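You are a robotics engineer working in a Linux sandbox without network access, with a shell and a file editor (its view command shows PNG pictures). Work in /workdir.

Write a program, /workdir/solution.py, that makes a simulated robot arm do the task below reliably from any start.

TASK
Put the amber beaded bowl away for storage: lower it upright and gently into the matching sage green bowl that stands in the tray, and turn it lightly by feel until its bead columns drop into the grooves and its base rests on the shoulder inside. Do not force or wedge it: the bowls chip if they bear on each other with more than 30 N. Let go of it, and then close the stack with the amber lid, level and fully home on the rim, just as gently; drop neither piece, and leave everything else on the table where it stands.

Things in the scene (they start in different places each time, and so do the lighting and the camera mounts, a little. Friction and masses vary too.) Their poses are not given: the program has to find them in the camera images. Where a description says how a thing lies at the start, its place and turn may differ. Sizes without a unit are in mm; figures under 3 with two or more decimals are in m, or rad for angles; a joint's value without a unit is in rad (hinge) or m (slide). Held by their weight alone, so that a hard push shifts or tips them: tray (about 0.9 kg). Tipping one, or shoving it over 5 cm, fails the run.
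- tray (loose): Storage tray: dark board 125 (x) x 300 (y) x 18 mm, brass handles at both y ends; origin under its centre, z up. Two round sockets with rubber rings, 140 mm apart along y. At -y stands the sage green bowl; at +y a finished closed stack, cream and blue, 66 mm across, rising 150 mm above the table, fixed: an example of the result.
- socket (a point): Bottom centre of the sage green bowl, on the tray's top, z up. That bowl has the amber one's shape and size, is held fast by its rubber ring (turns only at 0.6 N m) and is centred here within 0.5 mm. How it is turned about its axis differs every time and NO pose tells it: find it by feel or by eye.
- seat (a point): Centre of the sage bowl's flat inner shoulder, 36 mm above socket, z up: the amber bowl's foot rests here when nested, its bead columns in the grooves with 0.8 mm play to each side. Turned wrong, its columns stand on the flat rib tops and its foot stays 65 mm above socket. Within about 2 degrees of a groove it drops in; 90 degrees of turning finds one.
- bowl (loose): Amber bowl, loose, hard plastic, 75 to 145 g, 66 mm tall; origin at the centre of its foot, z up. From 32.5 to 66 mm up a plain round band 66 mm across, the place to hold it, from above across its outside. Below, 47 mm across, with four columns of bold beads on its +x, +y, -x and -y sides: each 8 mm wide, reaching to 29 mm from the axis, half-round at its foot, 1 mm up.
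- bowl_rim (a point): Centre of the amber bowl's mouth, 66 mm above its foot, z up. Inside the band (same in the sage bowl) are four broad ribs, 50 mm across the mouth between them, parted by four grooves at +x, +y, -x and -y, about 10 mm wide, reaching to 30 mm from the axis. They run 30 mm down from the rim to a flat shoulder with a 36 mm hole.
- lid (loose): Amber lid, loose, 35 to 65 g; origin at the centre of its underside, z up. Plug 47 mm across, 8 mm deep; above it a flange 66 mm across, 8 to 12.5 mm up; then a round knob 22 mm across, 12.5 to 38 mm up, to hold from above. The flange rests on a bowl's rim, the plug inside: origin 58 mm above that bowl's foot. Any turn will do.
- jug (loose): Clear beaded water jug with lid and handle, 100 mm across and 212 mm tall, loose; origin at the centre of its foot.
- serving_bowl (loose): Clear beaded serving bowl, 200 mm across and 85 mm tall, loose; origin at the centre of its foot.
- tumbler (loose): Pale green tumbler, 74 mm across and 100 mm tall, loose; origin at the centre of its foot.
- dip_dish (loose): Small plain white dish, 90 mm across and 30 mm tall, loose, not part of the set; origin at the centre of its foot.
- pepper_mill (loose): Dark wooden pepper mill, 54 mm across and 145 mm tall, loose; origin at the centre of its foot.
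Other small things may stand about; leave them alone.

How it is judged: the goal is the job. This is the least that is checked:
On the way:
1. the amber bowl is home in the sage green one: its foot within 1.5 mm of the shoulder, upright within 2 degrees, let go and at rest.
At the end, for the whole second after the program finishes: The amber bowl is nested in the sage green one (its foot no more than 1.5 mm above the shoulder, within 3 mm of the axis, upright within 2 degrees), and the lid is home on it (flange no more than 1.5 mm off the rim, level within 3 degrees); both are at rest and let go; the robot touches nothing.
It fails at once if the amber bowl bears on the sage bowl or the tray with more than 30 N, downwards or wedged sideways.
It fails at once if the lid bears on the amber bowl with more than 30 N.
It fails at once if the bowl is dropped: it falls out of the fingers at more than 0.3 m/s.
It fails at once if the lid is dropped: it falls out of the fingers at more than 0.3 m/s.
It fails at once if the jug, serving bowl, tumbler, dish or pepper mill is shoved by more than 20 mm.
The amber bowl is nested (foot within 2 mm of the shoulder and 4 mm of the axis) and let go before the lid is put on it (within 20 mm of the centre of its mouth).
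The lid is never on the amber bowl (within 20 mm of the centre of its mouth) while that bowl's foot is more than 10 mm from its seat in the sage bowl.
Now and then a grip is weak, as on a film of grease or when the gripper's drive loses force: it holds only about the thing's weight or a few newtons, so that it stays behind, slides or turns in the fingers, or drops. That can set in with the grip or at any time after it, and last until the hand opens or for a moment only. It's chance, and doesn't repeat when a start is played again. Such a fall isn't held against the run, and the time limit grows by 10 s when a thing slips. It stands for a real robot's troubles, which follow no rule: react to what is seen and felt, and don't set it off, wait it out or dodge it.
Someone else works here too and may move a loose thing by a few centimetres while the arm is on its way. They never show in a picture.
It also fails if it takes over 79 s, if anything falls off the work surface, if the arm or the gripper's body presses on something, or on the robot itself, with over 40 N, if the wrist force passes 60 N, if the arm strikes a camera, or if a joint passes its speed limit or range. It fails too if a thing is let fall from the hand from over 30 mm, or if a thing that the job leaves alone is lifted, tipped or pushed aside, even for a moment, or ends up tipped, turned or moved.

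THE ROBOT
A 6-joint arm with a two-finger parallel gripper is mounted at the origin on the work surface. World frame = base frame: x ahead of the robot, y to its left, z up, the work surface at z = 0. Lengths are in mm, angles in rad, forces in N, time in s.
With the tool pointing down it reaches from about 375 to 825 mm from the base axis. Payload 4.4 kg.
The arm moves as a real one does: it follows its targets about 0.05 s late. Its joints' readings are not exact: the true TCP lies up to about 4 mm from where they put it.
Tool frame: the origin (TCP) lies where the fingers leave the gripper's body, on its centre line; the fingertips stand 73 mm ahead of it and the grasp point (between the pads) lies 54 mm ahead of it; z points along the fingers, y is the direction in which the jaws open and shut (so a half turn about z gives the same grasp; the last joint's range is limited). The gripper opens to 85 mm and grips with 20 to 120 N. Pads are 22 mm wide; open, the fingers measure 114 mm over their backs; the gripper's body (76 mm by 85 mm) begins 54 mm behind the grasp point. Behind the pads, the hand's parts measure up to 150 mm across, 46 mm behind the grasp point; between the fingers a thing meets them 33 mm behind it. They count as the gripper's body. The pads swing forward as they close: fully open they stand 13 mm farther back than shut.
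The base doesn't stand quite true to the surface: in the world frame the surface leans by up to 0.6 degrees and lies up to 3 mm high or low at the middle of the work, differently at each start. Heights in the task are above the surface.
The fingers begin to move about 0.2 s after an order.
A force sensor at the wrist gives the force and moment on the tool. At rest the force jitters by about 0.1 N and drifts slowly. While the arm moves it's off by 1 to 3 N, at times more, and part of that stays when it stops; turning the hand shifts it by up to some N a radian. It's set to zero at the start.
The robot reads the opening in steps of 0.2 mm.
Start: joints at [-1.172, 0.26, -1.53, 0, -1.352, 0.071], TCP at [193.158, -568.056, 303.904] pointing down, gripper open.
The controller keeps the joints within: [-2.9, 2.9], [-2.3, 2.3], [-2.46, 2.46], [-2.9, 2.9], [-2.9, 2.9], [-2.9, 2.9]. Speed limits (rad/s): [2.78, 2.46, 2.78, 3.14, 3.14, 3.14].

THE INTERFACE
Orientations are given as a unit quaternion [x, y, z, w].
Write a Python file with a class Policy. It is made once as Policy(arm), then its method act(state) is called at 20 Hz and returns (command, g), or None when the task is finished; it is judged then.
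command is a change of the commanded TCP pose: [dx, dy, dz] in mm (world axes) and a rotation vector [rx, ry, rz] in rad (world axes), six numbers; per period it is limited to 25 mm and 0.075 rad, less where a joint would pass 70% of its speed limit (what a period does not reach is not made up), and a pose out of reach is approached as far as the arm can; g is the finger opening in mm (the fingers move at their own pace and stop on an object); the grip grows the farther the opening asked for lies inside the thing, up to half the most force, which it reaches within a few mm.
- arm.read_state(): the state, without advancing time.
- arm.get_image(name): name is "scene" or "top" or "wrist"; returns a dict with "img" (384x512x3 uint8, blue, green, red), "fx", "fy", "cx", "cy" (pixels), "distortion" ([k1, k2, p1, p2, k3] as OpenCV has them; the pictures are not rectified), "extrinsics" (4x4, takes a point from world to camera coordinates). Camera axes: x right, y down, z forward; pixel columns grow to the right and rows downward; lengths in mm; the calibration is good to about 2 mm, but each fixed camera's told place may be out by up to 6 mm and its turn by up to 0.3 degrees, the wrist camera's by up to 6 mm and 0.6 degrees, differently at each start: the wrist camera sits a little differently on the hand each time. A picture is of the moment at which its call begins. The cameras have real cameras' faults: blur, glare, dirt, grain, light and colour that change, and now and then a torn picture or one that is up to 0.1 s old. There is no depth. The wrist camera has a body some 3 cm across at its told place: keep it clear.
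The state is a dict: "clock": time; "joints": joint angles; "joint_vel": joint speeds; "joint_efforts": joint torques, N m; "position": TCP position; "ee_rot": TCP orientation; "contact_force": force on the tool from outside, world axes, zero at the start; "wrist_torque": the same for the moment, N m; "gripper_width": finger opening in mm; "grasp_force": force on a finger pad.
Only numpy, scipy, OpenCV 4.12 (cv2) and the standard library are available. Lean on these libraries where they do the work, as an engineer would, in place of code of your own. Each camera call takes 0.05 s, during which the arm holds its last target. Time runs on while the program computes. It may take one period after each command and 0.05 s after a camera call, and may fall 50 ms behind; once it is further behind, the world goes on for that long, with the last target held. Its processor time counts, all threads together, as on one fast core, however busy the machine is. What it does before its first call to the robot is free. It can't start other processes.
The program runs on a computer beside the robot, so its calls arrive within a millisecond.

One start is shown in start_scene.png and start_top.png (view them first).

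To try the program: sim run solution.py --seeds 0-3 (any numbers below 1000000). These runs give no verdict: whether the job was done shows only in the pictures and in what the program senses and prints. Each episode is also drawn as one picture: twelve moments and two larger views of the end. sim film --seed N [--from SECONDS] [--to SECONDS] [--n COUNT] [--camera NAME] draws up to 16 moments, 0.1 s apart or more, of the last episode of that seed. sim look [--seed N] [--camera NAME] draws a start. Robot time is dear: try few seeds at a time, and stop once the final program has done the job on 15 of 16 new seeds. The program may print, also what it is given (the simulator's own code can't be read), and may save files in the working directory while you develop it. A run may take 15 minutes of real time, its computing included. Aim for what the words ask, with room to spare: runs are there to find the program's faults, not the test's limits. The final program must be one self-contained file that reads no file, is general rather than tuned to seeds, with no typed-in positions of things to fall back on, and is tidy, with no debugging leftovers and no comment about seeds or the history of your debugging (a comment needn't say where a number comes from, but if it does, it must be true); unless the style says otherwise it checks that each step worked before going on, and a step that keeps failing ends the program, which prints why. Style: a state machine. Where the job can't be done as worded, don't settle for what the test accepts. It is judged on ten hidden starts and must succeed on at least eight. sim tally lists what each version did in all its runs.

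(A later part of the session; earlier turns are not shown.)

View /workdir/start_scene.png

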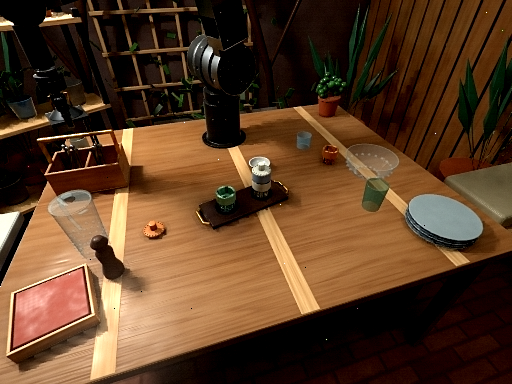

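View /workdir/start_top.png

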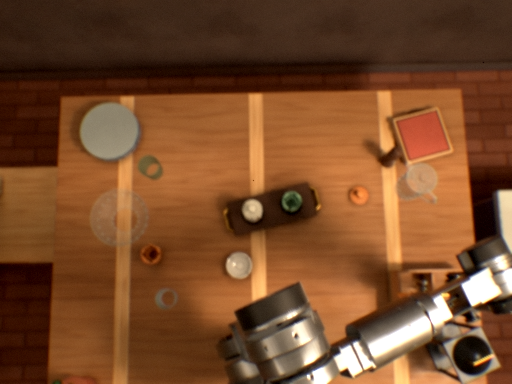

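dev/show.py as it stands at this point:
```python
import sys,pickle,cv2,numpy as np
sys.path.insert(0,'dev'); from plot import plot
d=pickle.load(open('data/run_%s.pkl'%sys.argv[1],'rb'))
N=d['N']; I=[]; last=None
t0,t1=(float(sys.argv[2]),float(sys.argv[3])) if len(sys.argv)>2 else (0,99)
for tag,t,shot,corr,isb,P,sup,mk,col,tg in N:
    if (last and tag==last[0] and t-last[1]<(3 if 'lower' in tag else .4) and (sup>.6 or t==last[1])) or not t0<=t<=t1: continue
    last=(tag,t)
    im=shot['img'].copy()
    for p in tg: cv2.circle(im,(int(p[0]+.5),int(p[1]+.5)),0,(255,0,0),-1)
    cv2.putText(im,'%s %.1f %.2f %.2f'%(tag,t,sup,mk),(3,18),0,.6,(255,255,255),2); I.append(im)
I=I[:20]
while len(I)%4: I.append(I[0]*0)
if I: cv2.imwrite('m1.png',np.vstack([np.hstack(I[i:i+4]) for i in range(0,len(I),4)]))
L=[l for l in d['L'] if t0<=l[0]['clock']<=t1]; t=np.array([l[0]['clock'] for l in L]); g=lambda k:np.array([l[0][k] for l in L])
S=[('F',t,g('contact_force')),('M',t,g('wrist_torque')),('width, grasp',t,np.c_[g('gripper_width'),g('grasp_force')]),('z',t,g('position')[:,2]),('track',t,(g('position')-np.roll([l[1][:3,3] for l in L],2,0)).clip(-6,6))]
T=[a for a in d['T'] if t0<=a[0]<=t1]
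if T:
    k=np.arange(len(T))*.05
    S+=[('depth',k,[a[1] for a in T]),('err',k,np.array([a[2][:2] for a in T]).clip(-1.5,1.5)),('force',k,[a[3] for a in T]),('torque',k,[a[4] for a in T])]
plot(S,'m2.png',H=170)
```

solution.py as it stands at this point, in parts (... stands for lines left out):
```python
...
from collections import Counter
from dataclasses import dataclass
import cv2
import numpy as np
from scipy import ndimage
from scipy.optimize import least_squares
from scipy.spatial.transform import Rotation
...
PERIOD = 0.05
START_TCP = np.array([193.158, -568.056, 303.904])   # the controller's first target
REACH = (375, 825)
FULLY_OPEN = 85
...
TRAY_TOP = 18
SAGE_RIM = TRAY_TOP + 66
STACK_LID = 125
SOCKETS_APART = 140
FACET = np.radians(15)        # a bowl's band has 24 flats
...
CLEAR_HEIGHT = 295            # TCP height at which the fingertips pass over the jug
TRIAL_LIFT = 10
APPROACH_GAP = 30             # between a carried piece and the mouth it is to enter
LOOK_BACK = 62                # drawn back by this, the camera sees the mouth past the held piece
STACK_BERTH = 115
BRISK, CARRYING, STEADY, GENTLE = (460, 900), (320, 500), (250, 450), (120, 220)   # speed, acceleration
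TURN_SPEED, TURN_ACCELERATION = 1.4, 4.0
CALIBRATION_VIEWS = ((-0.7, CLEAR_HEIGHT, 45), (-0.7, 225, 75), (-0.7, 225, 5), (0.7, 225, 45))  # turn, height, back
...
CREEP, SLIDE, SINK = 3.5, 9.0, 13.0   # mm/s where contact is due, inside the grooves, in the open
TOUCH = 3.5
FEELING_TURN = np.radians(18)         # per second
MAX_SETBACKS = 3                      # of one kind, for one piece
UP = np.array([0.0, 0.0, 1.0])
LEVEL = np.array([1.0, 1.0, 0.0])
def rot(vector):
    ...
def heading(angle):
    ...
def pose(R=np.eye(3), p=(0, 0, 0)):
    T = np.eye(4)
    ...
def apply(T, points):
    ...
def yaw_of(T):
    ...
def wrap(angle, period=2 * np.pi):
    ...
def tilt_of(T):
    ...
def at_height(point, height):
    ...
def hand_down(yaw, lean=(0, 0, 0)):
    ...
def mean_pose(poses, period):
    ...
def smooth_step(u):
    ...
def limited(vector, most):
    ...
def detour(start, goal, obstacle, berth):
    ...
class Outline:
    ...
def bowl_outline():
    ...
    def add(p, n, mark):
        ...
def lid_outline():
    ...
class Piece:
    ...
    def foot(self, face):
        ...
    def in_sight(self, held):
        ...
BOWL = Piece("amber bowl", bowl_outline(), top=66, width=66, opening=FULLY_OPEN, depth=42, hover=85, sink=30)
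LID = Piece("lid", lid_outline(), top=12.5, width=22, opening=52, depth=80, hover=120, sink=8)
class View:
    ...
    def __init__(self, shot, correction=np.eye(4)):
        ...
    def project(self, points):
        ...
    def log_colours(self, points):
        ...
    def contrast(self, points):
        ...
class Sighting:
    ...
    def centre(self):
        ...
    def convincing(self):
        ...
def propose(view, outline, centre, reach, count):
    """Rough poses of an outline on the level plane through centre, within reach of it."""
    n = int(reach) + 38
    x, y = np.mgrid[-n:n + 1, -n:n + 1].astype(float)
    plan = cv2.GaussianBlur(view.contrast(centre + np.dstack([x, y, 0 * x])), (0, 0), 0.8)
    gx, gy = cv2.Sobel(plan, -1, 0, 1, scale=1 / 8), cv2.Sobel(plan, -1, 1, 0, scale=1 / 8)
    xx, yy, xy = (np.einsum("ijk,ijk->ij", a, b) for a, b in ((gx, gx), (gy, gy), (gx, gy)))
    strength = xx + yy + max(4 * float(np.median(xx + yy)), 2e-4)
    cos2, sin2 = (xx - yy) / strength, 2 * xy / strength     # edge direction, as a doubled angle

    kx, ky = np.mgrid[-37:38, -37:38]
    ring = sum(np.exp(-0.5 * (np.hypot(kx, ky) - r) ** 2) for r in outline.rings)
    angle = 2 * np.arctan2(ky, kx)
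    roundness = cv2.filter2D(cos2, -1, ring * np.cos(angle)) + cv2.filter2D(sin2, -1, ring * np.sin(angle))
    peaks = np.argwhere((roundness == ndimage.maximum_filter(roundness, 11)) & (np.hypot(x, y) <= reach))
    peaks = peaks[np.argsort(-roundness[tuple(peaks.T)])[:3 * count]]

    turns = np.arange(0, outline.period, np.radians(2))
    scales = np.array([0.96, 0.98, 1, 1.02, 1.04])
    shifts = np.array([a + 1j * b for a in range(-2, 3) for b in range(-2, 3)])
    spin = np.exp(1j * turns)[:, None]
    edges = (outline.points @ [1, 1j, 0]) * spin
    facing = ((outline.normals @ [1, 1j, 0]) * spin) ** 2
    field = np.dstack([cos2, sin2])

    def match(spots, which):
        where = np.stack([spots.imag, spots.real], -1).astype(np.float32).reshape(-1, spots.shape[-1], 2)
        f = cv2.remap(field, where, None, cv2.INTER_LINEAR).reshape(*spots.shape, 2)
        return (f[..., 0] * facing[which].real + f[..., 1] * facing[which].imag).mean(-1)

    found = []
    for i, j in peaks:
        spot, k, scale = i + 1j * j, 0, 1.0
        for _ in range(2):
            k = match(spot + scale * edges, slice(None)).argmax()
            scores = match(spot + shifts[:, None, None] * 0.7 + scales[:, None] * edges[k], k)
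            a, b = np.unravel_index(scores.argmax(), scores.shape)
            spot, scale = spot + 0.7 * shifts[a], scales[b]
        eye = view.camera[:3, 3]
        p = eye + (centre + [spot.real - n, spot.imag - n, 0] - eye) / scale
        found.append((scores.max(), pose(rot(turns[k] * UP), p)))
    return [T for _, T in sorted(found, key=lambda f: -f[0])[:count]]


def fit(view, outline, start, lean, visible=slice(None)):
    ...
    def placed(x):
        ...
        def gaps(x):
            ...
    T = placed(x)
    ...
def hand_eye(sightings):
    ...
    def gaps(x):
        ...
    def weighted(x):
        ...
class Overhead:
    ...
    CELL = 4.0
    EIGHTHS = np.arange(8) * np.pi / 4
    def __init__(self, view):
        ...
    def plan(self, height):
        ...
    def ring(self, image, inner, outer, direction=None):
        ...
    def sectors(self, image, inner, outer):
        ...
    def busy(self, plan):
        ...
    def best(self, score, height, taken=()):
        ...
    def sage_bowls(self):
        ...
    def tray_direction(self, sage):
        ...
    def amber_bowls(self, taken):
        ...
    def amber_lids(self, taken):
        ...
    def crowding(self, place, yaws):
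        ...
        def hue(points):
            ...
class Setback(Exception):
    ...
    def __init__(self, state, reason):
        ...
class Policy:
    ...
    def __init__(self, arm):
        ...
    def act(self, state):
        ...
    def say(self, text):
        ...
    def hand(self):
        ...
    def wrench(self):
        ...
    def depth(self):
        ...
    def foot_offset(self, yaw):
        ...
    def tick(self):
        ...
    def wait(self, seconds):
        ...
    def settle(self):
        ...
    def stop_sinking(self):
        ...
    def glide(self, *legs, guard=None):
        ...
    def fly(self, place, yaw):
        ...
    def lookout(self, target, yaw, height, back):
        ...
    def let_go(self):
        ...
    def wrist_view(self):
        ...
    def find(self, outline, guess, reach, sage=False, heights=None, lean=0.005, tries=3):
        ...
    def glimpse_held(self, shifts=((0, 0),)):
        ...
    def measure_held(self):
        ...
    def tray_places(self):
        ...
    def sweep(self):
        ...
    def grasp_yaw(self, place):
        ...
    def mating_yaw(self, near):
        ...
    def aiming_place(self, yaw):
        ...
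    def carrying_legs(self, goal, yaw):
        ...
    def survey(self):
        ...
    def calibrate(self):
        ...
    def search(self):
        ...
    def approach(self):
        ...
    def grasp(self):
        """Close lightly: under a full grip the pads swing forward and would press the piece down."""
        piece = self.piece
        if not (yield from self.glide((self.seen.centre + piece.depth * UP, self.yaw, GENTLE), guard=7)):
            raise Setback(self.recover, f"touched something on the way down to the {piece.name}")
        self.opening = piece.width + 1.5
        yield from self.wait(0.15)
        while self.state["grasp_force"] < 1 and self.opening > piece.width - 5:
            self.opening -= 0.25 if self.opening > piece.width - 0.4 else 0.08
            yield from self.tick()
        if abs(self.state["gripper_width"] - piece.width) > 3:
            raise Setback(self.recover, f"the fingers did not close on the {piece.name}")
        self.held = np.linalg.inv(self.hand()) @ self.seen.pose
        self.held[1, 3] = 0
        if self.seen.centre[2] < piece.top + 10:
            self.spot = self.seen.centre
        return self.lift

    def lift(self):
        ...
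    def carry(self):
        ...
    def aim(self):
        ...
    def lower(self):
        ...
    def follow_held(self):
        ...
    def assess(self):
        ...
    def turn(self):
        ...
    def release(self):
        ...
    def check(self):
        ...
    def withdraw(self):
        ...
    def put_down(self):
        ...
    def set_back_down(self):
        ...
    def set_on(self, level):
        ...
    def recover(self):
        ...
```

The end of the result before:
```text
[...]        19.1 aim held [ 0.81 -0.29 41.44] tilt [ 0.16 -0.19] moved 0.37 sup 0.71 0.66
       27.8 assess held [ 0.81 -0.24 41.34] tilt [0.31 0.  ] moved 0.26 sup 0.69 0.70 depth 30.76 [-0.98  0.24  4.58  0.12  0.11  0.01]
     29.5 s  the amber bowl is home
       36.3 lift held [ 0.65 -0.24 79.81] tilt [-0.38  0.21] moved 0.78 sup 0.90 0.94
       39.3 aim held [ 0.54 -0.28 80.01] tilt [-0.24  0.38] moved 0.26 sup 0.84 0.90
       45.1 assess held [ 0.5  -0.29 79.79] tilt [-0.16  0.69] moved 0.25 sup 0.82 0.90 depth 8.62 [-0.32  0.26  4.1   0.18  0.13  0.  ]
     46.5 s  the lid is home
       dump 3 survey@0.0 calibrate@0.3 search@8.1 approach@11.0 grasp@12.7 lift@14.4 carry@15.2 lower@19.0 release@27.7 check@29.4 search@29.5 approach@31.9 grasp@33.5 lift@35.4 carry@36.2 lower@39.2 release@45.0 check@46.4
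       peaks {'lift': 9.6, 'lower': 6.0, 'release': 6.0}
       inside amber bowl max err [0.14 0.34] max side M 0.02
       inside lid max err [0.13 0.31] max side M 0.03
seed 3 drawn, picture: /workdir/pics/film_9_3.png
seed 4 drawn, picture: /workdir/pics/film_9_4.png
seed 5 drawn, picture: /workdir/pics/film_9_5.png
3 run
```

```bash
cd /workdir; python3 dev/show.py 4; python3 -c "
import pickle,numpy as np
np.set_printoptions(precision=2,suppress=True,linewidth=150)
for k in (4,2,3):
  d=pickle.load(open('data/run_%d.pkl'%k,'rb')); print(k)
  for tag,t,shot,corr,isb,P,sup,mk,col,tg in d['N']:
    if 'held' not in tag: print(tag,round(t,1),P[:3,3],np.degrees(P[:2,2]),'%.2f %.2f'%(sup,mk),col)
d=pickle.load(open('data/run_2.pkl','rb'))
for l in d['L']:
    s=l[0]
    if 12.3<s['clock']<13.9: print(round(s['clock'],2),l[3],round(l[2],2),round(s['gripper_width'],1),round(s['grasp_force'],1),s['contact_force'],s['position'][2].round(2),l[1][2,3].round(2))
"
```

View /workdir/m1.png

View /workdir/m2.png

View /workdir/pics/film_9_3.png

```text
4
calibrate 3.4 [642.99 -66.67  85.57] [-0.05  0.08] 0.84 0.77 [5.17 5.33 5.16]
calibrate 4.6 [642.87 -66.61  85.42] [0.07 0.06] 0.96 0.93 [5.24 5.41 5.23]
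calibrate 5.9 [642.76 -66.92  84.56] [-0.19 -0.11] 0.81 0.80 [5.27 5.43 5.26]
calibrate 8.0 [642.68 -66.63  84.7 ] [-0.12  0.09] 0.88 0.95 [5.21 5.37 5.19]
search 10.4 [ 445.53 -315.99   63.22] [0.03 0.06] 0.81 0.75 [4.43 4.84 5.28]
approach 12.0 [ 446.28 -315.59   63.34] [-0.08  0.02] 0.83 0.73 [4.46 4.89 5.34]
aim 17.6 [642.77 -66.84  84.7 ] [0.07 0.13] 0.92 0.89 [5.23 5.4  5.22]
aim 17.6 [642.77 -66.84  84.69] [0.07 0.13] 0.93 0.89 [5.23 5.4  5.22]
check 27.5 [641.99 -66.54 120.39] [-0.82 -0.22] 0.95 0.95 [4.68 5.12 5.52]
search 30.4 [372.73 318.74  14.23] [ 0.02 -0.07] 0.87 0.84 [4.29 4.75 5.21]
approach 32.3 [373.15 318.94  12.22] [-0.09  0.05] 0.81 0.74 [4.28 4.77 5.26]
aim 38.8 [641.83 -66.93 120.74] [0.02 0.11] 0.89 0.86 [4.75 5.17 5.54]
aim 38.9 [641.83 -66.93 120.76] [0.01 0.11] 0.89 0.86 [4.74 5.17 5.54]
check 45.8 [641.68 -67.14 124.71] [0.68 0.07] 0.53 0.41 [4.53 5.   5.46]
check 45.8 [661.1  -83.36 136.1 ] [ 0.06 -0.01] 0.29 0.23 [4.3  4.48 4.83]
check 45.8 [641.8  -67.22 124.41] [ 0.96 -0.1 ] 0.38 0.27 [4.52 4.98 5.45]
check 45.8 [660.84 -83.36 135.66] [-0.02  0.18] 0.29 0.27 [4.3  4.48 4.83]
check 45.9 [641.85 -67.24 124.46] [ 1.1  -0.21] 0.41 0.30 [4.51 4.97 5.45]
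check 45.9 [660.84 -83.68 135.22] [0.07 0.02] 0.30 0.31 [4.3  4.48 4.83]
recover 47.8 [634.44  67.67  18.33] [ 0.04 -0.02] 0.24 0.24 [4.2  4.22 4.27]
recover 47.8 [606.07 -63.52   9.01] [-0.08 -0.07] 0.17 0.15 [4.43 4.85 5.31]
recover 47.9 [634.51  77.17  36.54] [0.01 0.  ] 0.17 0.15 [4.76 4.81 4.9 ]
recover 47.9 [643.17 -67.17  46.44] [0.03 0.01] 0.31 0.22 [4.64 5.06 5.44]
recover 48.0 [641.34 -67.36 126.84] [-0.19 -0.07] 0.71 0.71 [4.48 4.97 5.44]
check 49.2 [641.63 -66.9  124.04] [0.77 0.78] 0.41 0.29 [4.54 5.02 5.46]
check 49.2 [620.23 -64.5  131.88] [-0.3   0.23] 0.30 0.31 [4.49 4.83 5.17]
check 49.2 [641.59 -67.27 125.82] [-0.73 -0.24] 0.76 0.82 [4.51 4.99 5.46]
2
calibrate 3.1 [ 600.3  -137.74   82.51] [-0.05  0.08] 0.89 0.89 [5.23 5.45 5.21]
calibrate 4.3 [ 600.44 -137.59   82.11] [-0.07 -0.08] 0.98 0.95 [5.27 5.47 5.25]
calibrate 5.7 [ 600.   -138.17   81.7 ] [-0.04  0.01] 0.92 0.95 [5.33 5.51 5.31]
calibrate 7.7 [ 600.49 -136.57   82.06] [-0.14 -0.02] 0.88 0.98 [5.24 5.45 5.22]
search 9.8 [ 396.61 -314.71   66.68] [-0.02  0.02] 0.87 1.00 [4.53 5.   5.37]
approach 11.4 [ 396.93 -314.67   65.24] [ 0.06 -0.19] 0.77 0.80 [4.72 5.15 5.49]
aim 16.8 [ 599.66 -137.04   82.95] [-0.08  0.02] 0.92 0.93 [5.33 5.5  5.31]
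aim 16.8 [ 599.65 -137.05   82.92] [-0.09  0.02] 0.94 0.95 [5.33 5.5  5.31]
check 26.6 [ 599.18 -136.89  118.19] [-0.22 -0.09] 0.83 0.80 [4.79 5.28 5.55]
search 29.5 [480.48 217.4   13.23] [0.05 0.01] 0.82 0.80 [4.41 4.9  5.3 ]
approach 31.1 [480.8  217.12  11.89] [0.43 0.01] 0.90 0.92 [4.39 4.9  5.31]
aim 36.9 [ 599.26 -136.7   119.05] [-0.07  0.14] 0.85 0.82 [4.51 4.99 5.37]
aim 37.0 [ 599.26 -136.7   119.07] [-0.07  0.14] 0.85 0.82 [4.51 4.99 5.37]
check 44.0 [ 599.43 -136.53  123.46] [0.39 0.07] 0.82 0.89 [4.59 5.1  5.47]
3
calibrate 3.8 [592.98  60.09  82.71] [-0.06  0.05] 0.93 0.84 [4.98 5.17 5.06]
calibrate 5.0 [592.79  60.52  81.74] [-0.05  0.03] 0.91 0.89 [4.95 5.15 5.03]
calibrate 6.1 [592.98  60.29  80.67] [-0.14  0.01] 0.97 0.95 [5.17 5.35 5.25]
calibrate 8.1 [596.39  65.4   81.59] [-0.16  0.06] 0.91 0.91 [5.   5.19 5.08]
search 11.1 [ 358.24 -358.77   59.85] [0.01 0.07] 0.77 0.82 [4.32 4.77 5.28]
approach 12.7 [ 358.71 -358.96   59.91] [0.05 0.  ] 0.88 1.00 [4.4  4.82 5.31]
aim 19.1 [591.66  65.02  82.66] [-0.09  0.06] 0.92 0.86 [5.16 5.35 5.24]
aim 19.2 [591.66  65.02  82.65] [-0.08  0.06] 0.92 0.86 [5.16 5.35 5.24]
check 29.4 [591.19  64.51 117.42] [0.03 0.1 ] 0.80 0.80 [4.66 5.12 5.54]
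search 32.0 [430.71 346.11  14.86] [-0.04  0.05] 0.85 0.84 [4.12 4.63 5.15]
approach 33.6 [430.85 346.89  13.32] [ 0.01 -0.27] 0.89 0.94 [4.13 4.66 5.23]
aim 39.4 [591.04  64.38 118.43] [-0.17  0.08] 0.90 0.89 [4.56 5.03 5.51]
aim 39.4 [591.08  64.35 118.33] [-0.14  0.02] 0.94 0.95 [4.58 5.04 5.51]
check 46.4 [591.15  64.41 122.98] [ 0.15 -0.5 ] 0.80 0.90 [4.46 4.95 5.47]
12.33 grasp 85 85.0 0.0 [ 0.25 -0.01  0.15] 107.03 107.41
12.38 grasp 85 85.0 0.0 [ 0.45 -0.46  0.51] 106.78 107.25
12.43 grasp 85 85.0 0.0 [ 0.16 -0.24  0.1 ] 106.77 107.24
12.48 grasp 67.5 85.0 0.0 [ 0.19  0.01 -0.04] 106.78 107.24
12.53 grasp 67.5 85.0 0.0 [ 0.35 -0.27  0.21] 106.78 107.24
12.58 grasp 67.5 85.0 0.0 [ 0.5  -0.14  0.02] 106.77 107.24
12.63 grasp 67.25 85.0 0.0 [ 0.36 -0.1   0.11] 106.77 107.24
12.68 grasp 67.0 85.0 0.0 [ 0.54 -0.13 -0.1 ] 106.78 107.24
12.73 grasp 66.75 79.5 0.0 [ 0.37 -0.12  0.02] 106.78 107.24
12.78 grasp 66.5 72.9 0.0 [ 0.36 -0.04  0.11] 106.78 107.24
12.83 grasp 66.25 67.9 0.0 [ 0.45 -0.16 -0.06] 106.78 107.24
12.88 grasp 66.0 67.3 0.0 [0.37 0.   0.13] 106.78 107.24
12.93 grasp 65.75 67.0 0.0 [ 0.22 -0.12  0.25] 106.78 107.24
12.98 grasp 65.5 66.8 0.4 [ 0.24 -0.26  1.05] 106.79 107.24
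13.03 lift 65.5 66.6 2.8 [-0.45 -0.13  5.11] 106.8 107.36
13.08 lift 65.5 66.4 6.7 [-1.37  0.58 10.72] 106.82 108.0
13.13 lift 65.44 66.2 11.3 [-2.29  1.02 16.43] 106.85 109.34
13.18 lift 65.07 66.1 16.5 [-1.58  0.77  8.33] 106.98 111.21
13.23 lift 64.28 65.9 23.1 [ 0.32  0.14 -1.38] 107.51 113.27
13.28 lift 63.12 65.9 23.1 [ 1.08  0.04 -1.11] 108.57 115.14
13.33 lift 61.75 65.9 23.1 [-0.71  0.34 -1.05] 110.26 116.48
13.38 lift 60.38 65.9 24.6 [-0.47  0.77 -1.23] 112.43 117.13
13.43 lift 59.22 65.7 33.5 [ 0.49  0.63 -1.08] 114.66 117.24
13.48 lift 58.43 65.1 53.8 [ 0.07 -0.02 -0.85] 116.5 117.24
13.53 lift 58.06 65.0 66.2 [ 0.33 -0.18 -1.11] 117.65 117.24
13.58 lift 58.0 65.0 66.3 [ 0.39  0.07 -0.91] 118.01 117.24
13.63 lift 58.0 65.0 66.3 [ 0.39 -0.09 -1.06] 118.0 117.24
13.68 lift 58.0 65.0 66.3 [ 0.21  0.16 -1.12] 118.0 117.24
13.73 lift 58.0 65.0 66.3 [ 0.29 -0.09 -1.2 ] 117.99 117.24
13.78 lift 58.0 65.0 66.3 [ 0.31 -0.03 -1.1 ] 118.0 117.24
13.83 lift 58.0 65.0 66.3 [ 0.38  0.02 -1.11] 117.99 117.24
13.88 carry 58.0 65.0 66.3 [ 0.36 -0.04 -0.99] 118.0 117.32
```

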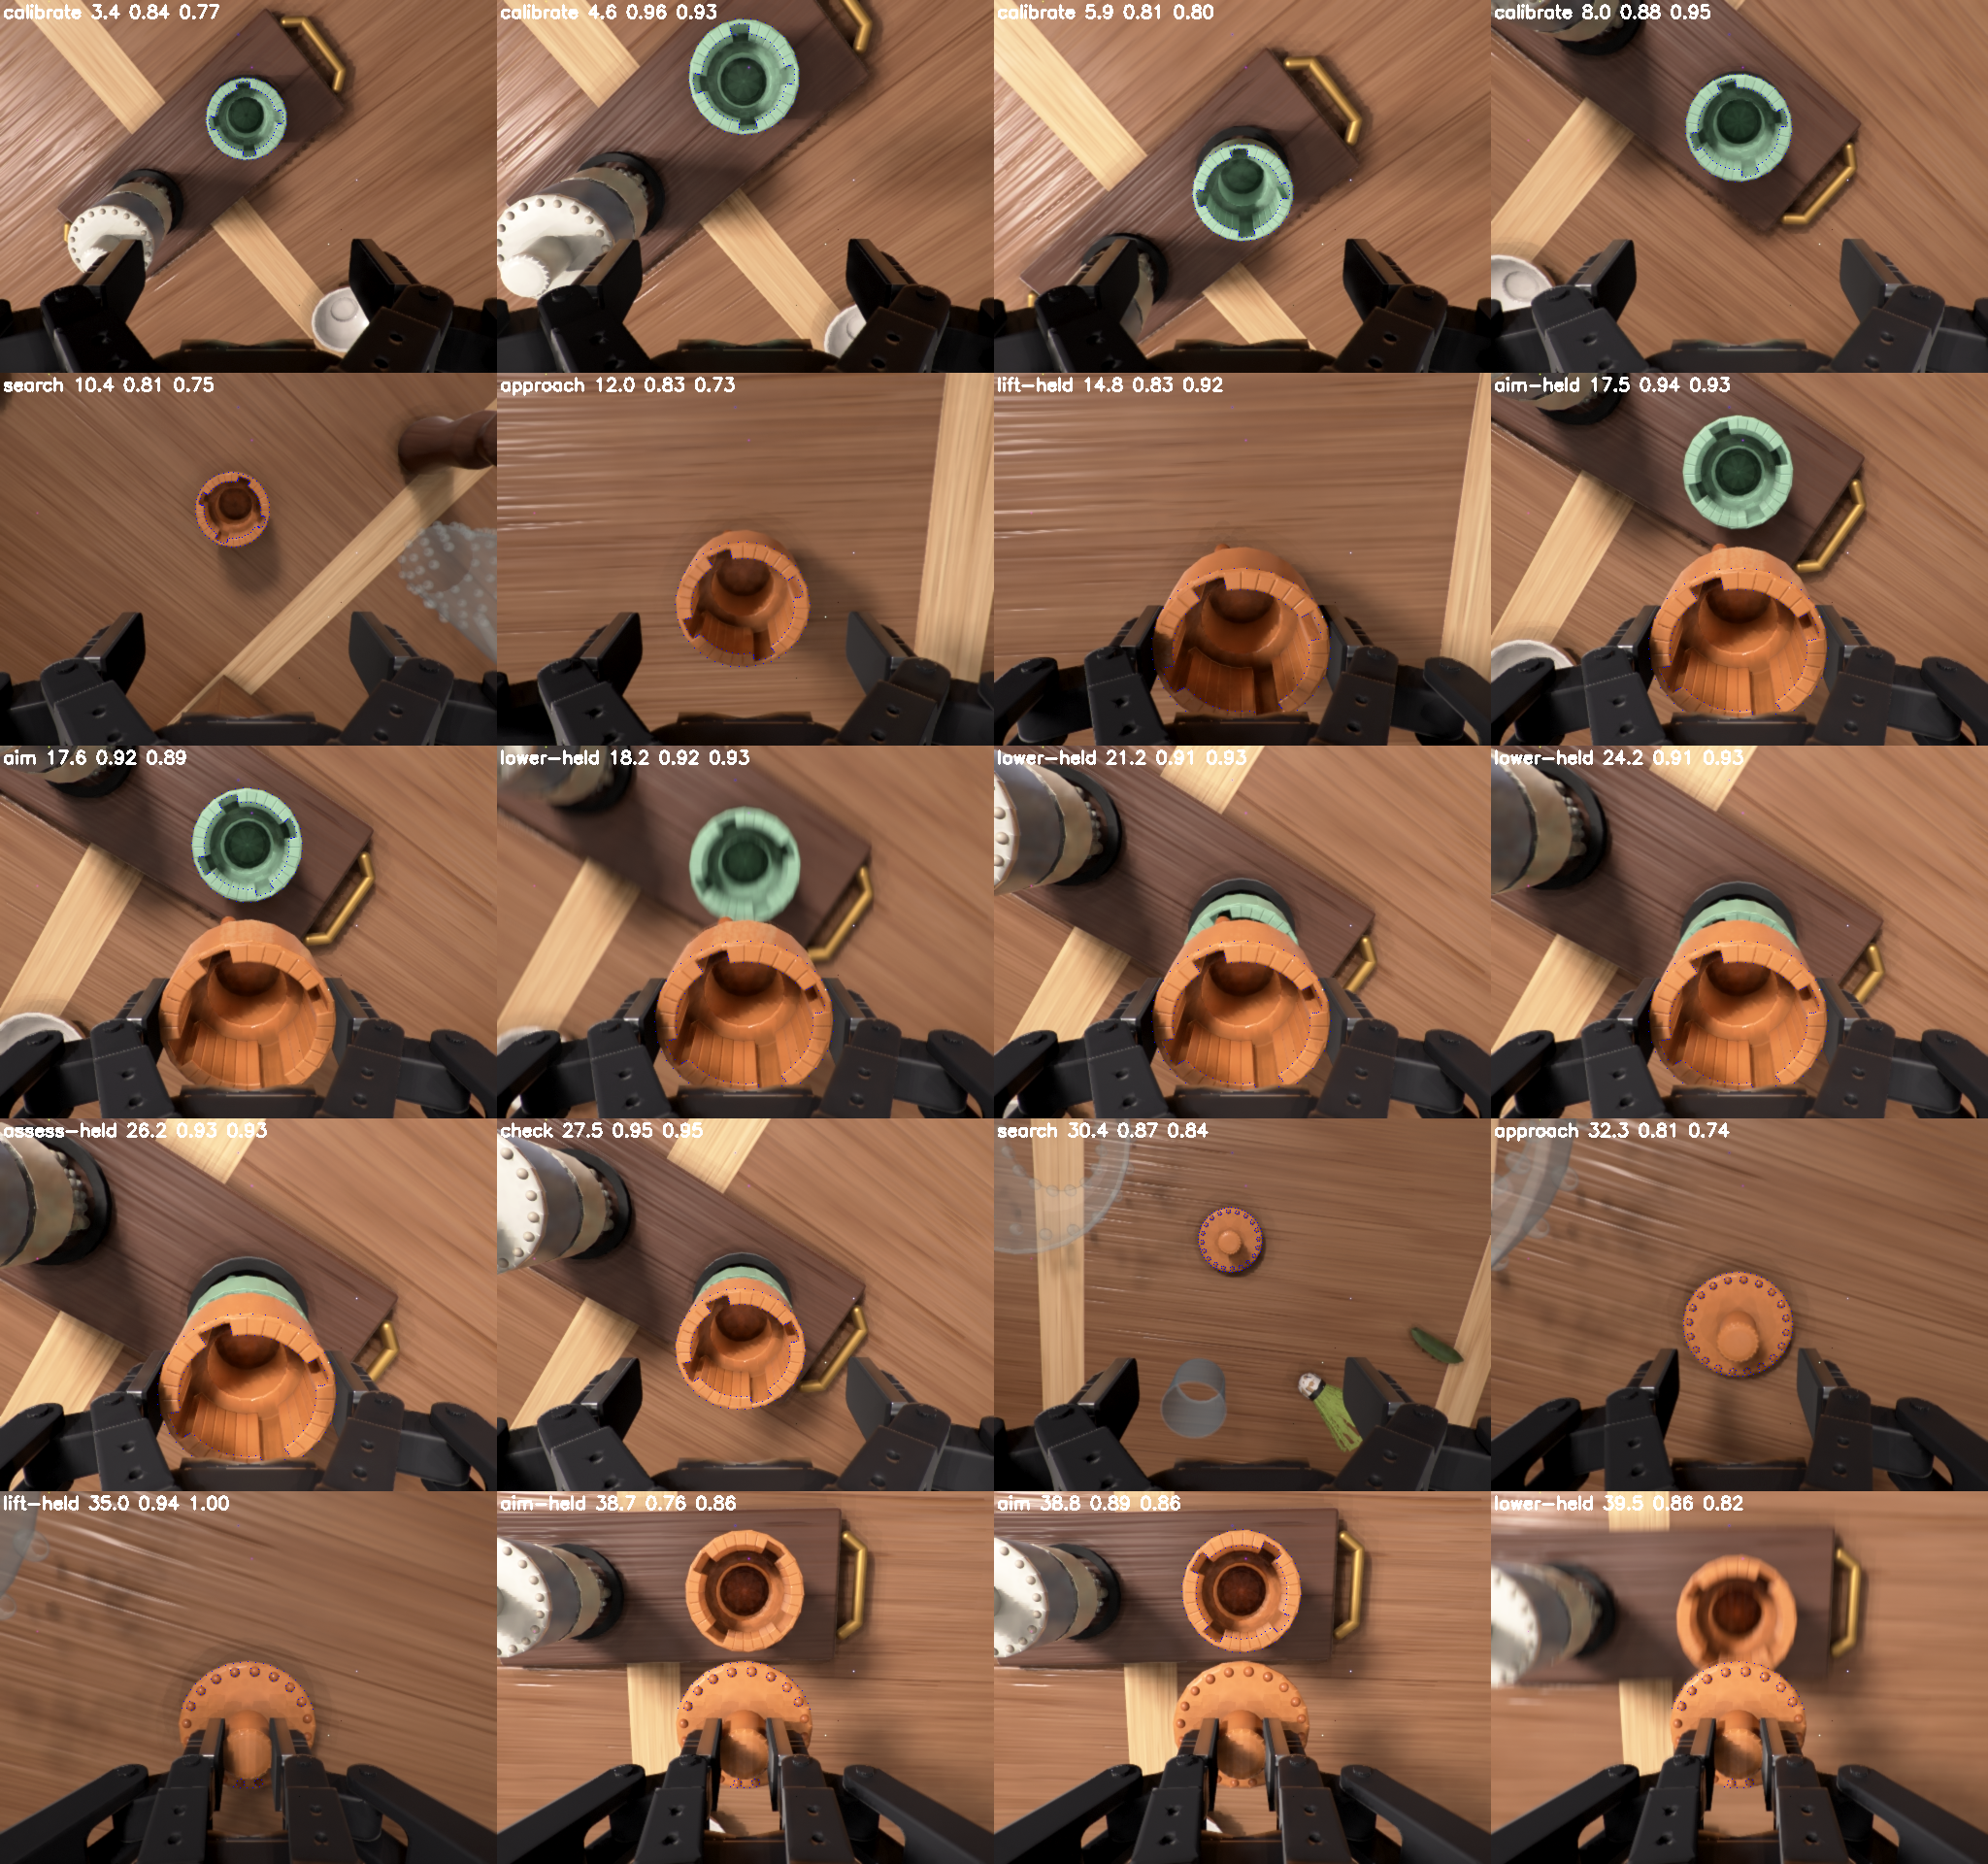

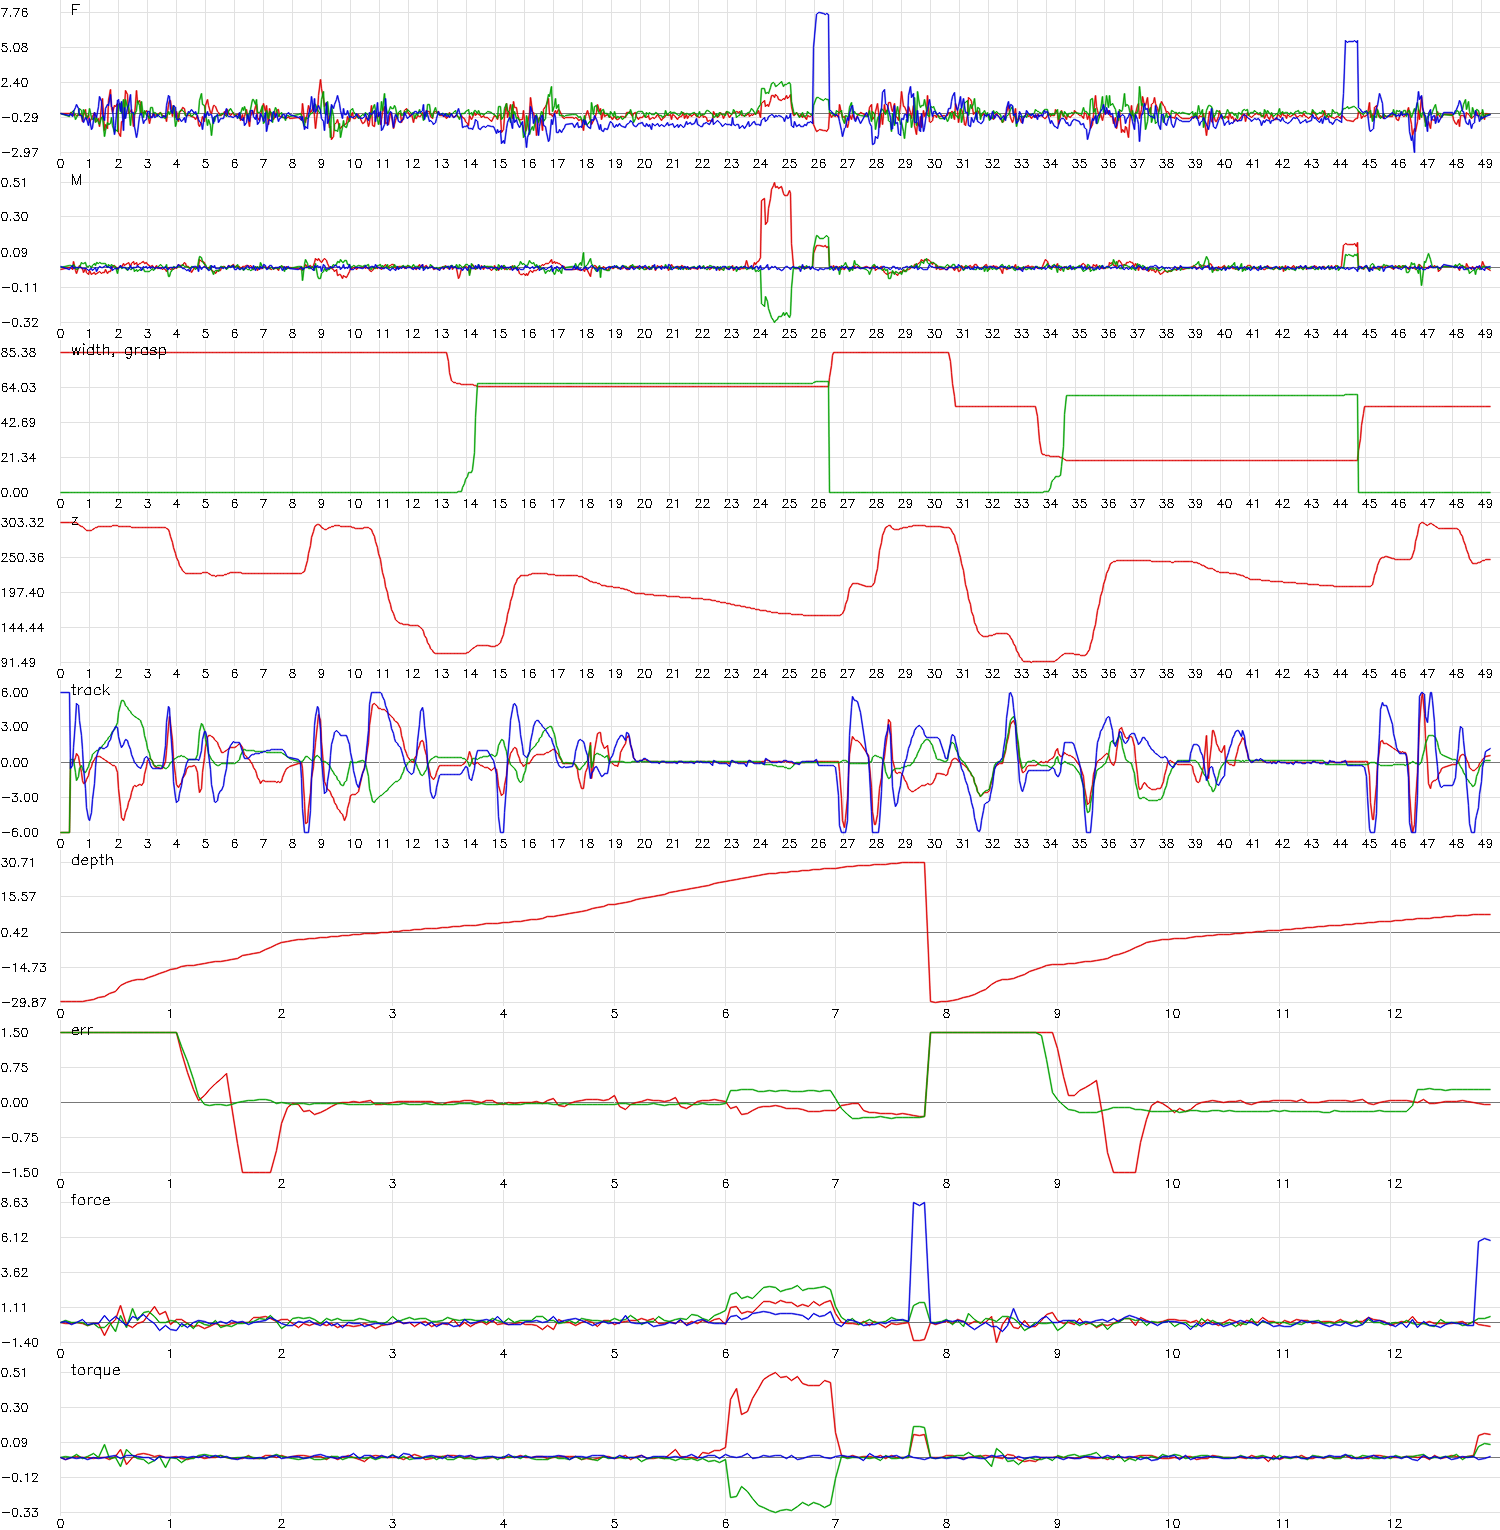

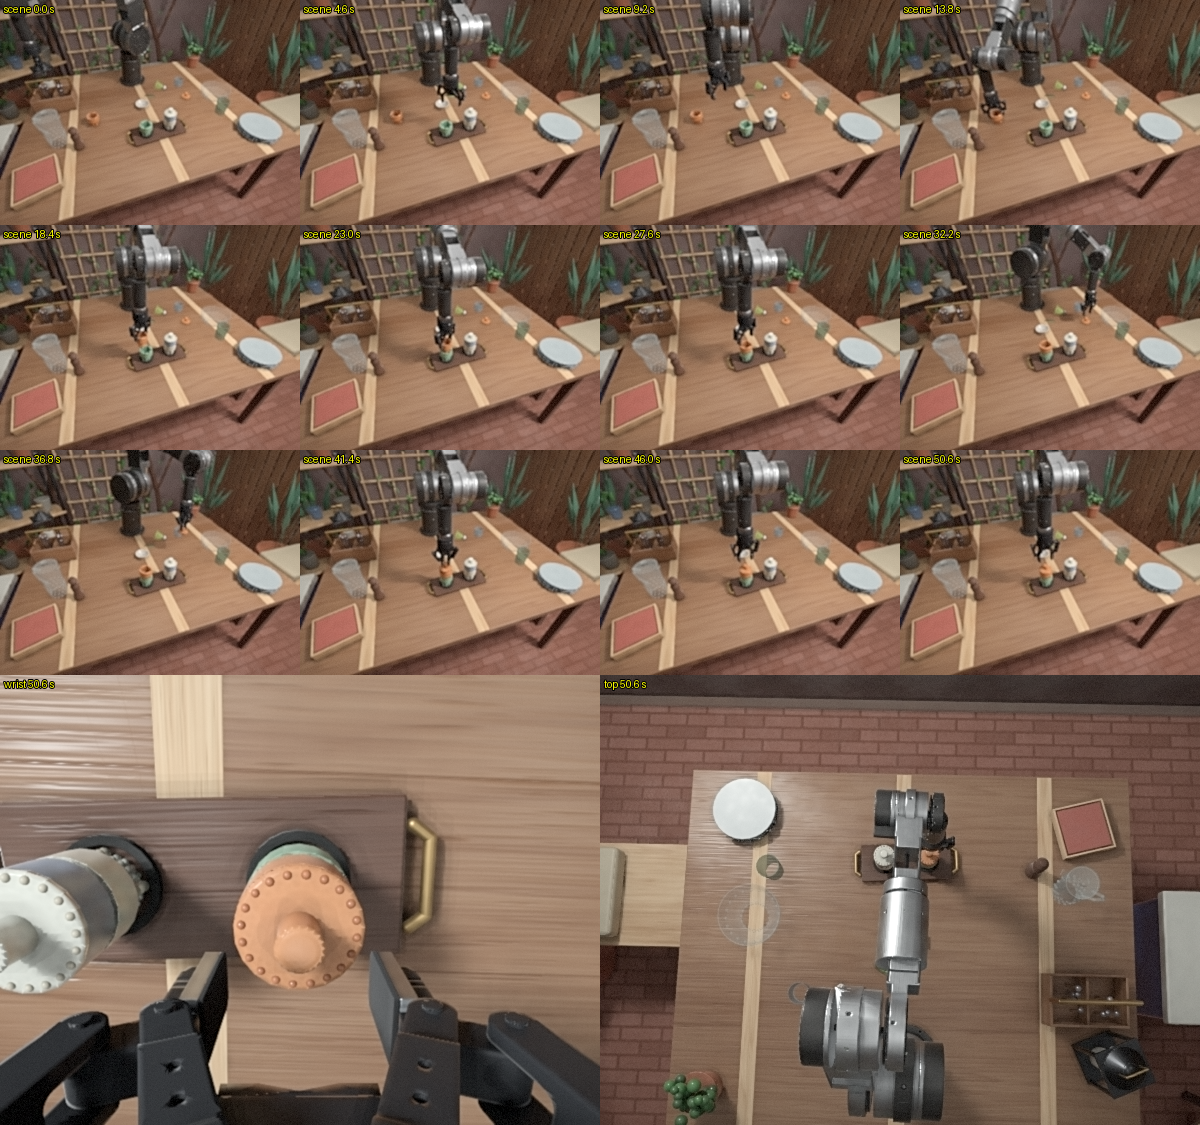

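```bash
cd /workdir; python3 - <<'E'
s=open('solution.py').read()
old=s[s.index("        spot, k, scale = i + 1j * j, 0, 1.0"):s.index("        eye = view.camera[:3, 3]")]
new='''        scores = match(i + 1j * j + shifts[:, None, None] + edges, slice(None))
        a, k = np.unravel_index(scores.argmax(), scores.shape)
        spots = i + 1j * j + shifts[a] + 0.5 * shifts
        scores = match(spots[:, None, None] + scales[:, None] * edges[k], k)
        a, b = np.unravel_index(scores.argmax(), scores.shape)
        spot, scale = spots[a], scales[b]
'''
s=s.replace(old,new).replace("[:3 * count]]","[:2 * count]]")
s=s.replace('''        self.opening = piece.width + 1.5
        yield from self.wait(0.15)
        while self.state["grasp_force"] < 1 and self.opening > piece.width - 5:
            self.opening -= 0.25 if self.opening > piece.width - 0.4 else 0.08
''','''        self.opening = piece.width + 1
        yield from self.wait(0.3)
        while self.state["grasp_force"] < 1 and self.opening > piece.width - 2:
            self.opening -= 0.1
''')
open('solution.py','w').write(s)
E
cat > dev/t6.py <<'E'
import sys,pickle,time,glob; sys.path.insert(0,'.')
from solution import *
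np.set_printoptions(precision=2,suppress=True,linewidth=170)
rng=np.random.default_rng(0)
def degrade(im,mode):
    f=im.astype(np.float32)
    if mode=='blur': f=cv2.GaussianBlur(f,(0,0),1.3)
    if mode=='noise': f=f*.6+rng.normal(0,6,f.shape)
    if mode=='over': f=cv2.GaussianBlur(f*1.6+25,(0,0),.7)
    if mode=='haze': f=f*.55+90+rng.normal(0,2,f.shape)
    return f.clip(0,255).astype(np.uint8)
R={}
for k in sys.argv[1:]:
  d=pickle.load(open('data/run_%s.pkl'%k,'rb')); last=None
  for tag,t,shot,corr,isb,P,sup,mk,col,tg in d['N']:
    if sup<.6 or tag==last: continue
    last=tag; pc=BOWL if isb else LID
    for mode in('none','blur','noise','over','haze'):
        v=View({**shot,'img':degrade(shot['img'],mode)},corr)
        if 'held' in tag:
            hand=np.linalg.inv(shot['extrinsics'])@np.linalg.inv(np.linalg.inv(pose(Rotation.from_quat(d['shots'][0][1]['ee_rot']).as_matrix(),d['shots'][0][1]['position']))@np.linalg.inv(d['shots'][0][2]['extrinsics']))
            s=fit(v,pc.outline,P@pose(p=rng.normal(0,.4,3)),.01,pc.in_sight(np.linalg.inv(hand)@P)); fp=0;dt=0
        else:
            t0=time.process_time(); S=[fit(v,pc.outline,T,.005) for T in propose(v,pc.outline,P[:3,3]+rng.normal(0,[10,10,2]),170 if tag=='search' else 70,2)]; s=S[0]; dt=time.process_time()-t0
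            o=(LID if isb else BOWL); fp=max([a.support for a in S[1:]]+[fit(v,o.outline,T,.005).support for T in propose(v,o.outline,at_height(P[:3,3],o.top),70,1)])
        R.setdefault((pc.name,'held' if 'held' in tag else 'high' if tag=='search' else 'free',mode),[]).append((s.support,s.marked,np.linalg.norm((pc.foot(s.pose)-pc.foot(P))[:2]),abs(s.centre[2]-P[2,3]),fp,dt))
for k,a in sorted(R.items()):
    a=np.array(a); print(k,len(a),'sup min/med',a[:,0].min().round(2),np.median(a[:,0]).round(2),'mk',a[:,1].min().round(2),np.median(a[:,1]).round(2),'err max',a[:,2:].max(0))
E
OMP_NUM_THREADS=1 python3 dev/t6.py 2 3 4
mkdir -p data/wr; for s in $(seq 0 47); do p=$(sim look --seed $s --camera wrist | awk '{print $2}'); mv $p data/wr/$s.png; done; python3 -c "
import cv2,numpy as np
I=[cv2.putText(cv2.resize(cv2.imread(f'data/wr/{i}.png'),(256,192),interpolation=cv2.INTER_AREA),str(i),(5,25),0,.8,(255,0,0),2) for i in range(48)]
cv2.imwrite('m1.png',np.vstack([np.hstack(I[6*r:6*r+6]) for r in range(8)]))"
```

View /workdir/m1.png

```text
('amber bowl', 'free', 'blur') 15 sup min/med 0.67 0.78 mk 0.55 0.7 err max [0.53 1.5  0.49 0.05]
('amber bowl', 'free', 'haze') 15 sup min/med 0.81 0.9 mk 0.8 0.93 err max [0.62 1.12 0.59 0.05]
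('amber bowl', 'free', 'noise') 15 sup min/med 0.67 0.76 mk 0.66 0.86 err max [0.57 0.83 0.59 0.05]
('amber bowl', 'free', 'none') 15 sup min/med 0.77 0.89 mk 0.73 0.86 err max [0.47 0.2  0.59 0.06]
('amber bowl', 'free', 'over') 15 sup min/med 0.69 0.83 mk 0.61 0.86 err max [0.8  1.4  0.49 0.05]
('amber bowl', 'held', 'blur') 12 sup min/med 0.64 0.68 mk 0.64 0.74 err max [0.8  0.35 0.   0.  ]
('amber bowl', 'held', 'haze') 12 sup min/med 0.67 0.75 mk 0.59 0.76 err max [0.95 0.18 0.   0.  ]
('amber bowl', 'held', 'noise') 12 sup min/med 0.63 0.74 mk 0.61 0.77 err max [1.02 0.29 0.   0.  ]
('amber bowl', 'held', 'none') 12 sup min/med 0.67 0.71 mk 0.68 0.75 err max [0.29 0.06 0.   0.  ]
('amber bowl', 'held', 'over') 12 sup min/med 0.66 0.7 mk 0.61 0.73 err max [0.46 0.28 0.   0.  ]
('amber bowl', 'high', 'blur') 3 sup min/med 0.69 0.7 mk 0.55 0.59 err max [0.28 2.31 0.34 0.07]
('amber bowl', 'high', 'haze') 3 sup min/med 0.65 0.76 mk 0.77 0.82 err max [0.11 0.62 0.47 0.08]
('amber bowl', 'high', 'noise') 3 sup min/med 0.55 0.63 mk 0.64 0.68 err max [0.27 2.17 0.48 0.07]
('amber bowl', 'high', 'none') 3 sup min/med 0.77 0.8 mk 0.75 0.8 err max [0.01 0.01 0.34 0.08]
('amber bowl', 'high', 'over') 3 sup min/med 0.67 0.71 mk 0.59 0.84 err max [0.6  3.   0.31 0.08]
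('lid', 'free', 'blur') 7 sup min/med 0.56 0.69 mk 0.41 0.65 err max [0.53 2.49 0.36 0.04]
('lid', 'free', 'haze') 7 sup min/med 0.73 0.79 mk 0.79 0.85 err max [0.19 0.22 0.63 0.04]
('lid', 'free', 'noise') 7 sup min/med 0.64 0.69 mk 0.7 0.74 err max [0.51 1.47 0.59 0.04]
('lid', 'free', 'none') 7 sup min/med 0.71 0.81 mk 0.71 0.89 err max [0.13 0.21 0.42 0.04]
('lid', 'free', 'over') 7 sup min/med 0.73 0.77 mk 0.72 0.92 err max [0.32 0.7  0.41 0.04]
('lid', 'held', 'blur') 12 sup min/med 0.57 0.79 mk 0.5 0.9 err max [0.46 0.8  0.   0.  ]
('lid', 'held', 'haze') 12 sup min/med 0.69 0.83 mk 0.74 0.91 err max [0.11 0.27 0.   0.  ]
('lid', 'held', 'noise') 12 sup min/med 0.65 0.72 mk 0.68 0.81 err max [0.31 0.77 0.   0.  ]
('lid', 'held', 'none') 12 sup min/med 0.75 0.84 mk 0.8 0.94 err max [0.05 0.07 0.   0.  ]
('lid', 'held', 'over') 12 sup min/med 0.71 0.8 mk 0.74 0.93 err max [0.29 0.33 0.   0.  ]
('lid', 'high', 'blur') 3 sup min/med 0.59 0.61 mk 0.49 0.52 err max [0.3  1.25 0.47 0.07]
('lid', 'high', 'haze') 3 sup min/med 0.68 0.73 mk 0.71 0.76 err max [0.09 0.36 0.42 0.08]
('lid', 'high', 'noise') 3 sup min/med 0.54 0.61 mk 0.58 0.64 err max [0.42 2.25 0.54 0.08]
('lid', 'high', 'none') 3 sup min/med 0.82 0.85 mk 0.79 0.84 err max [0.01 0.05 0.4  0.07]
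('lid', 'high', 'over') 3 sup min/med 0.72 0.74 mk 0.82 0.83 err max [0.3  1.88 0.39 0.08]
```

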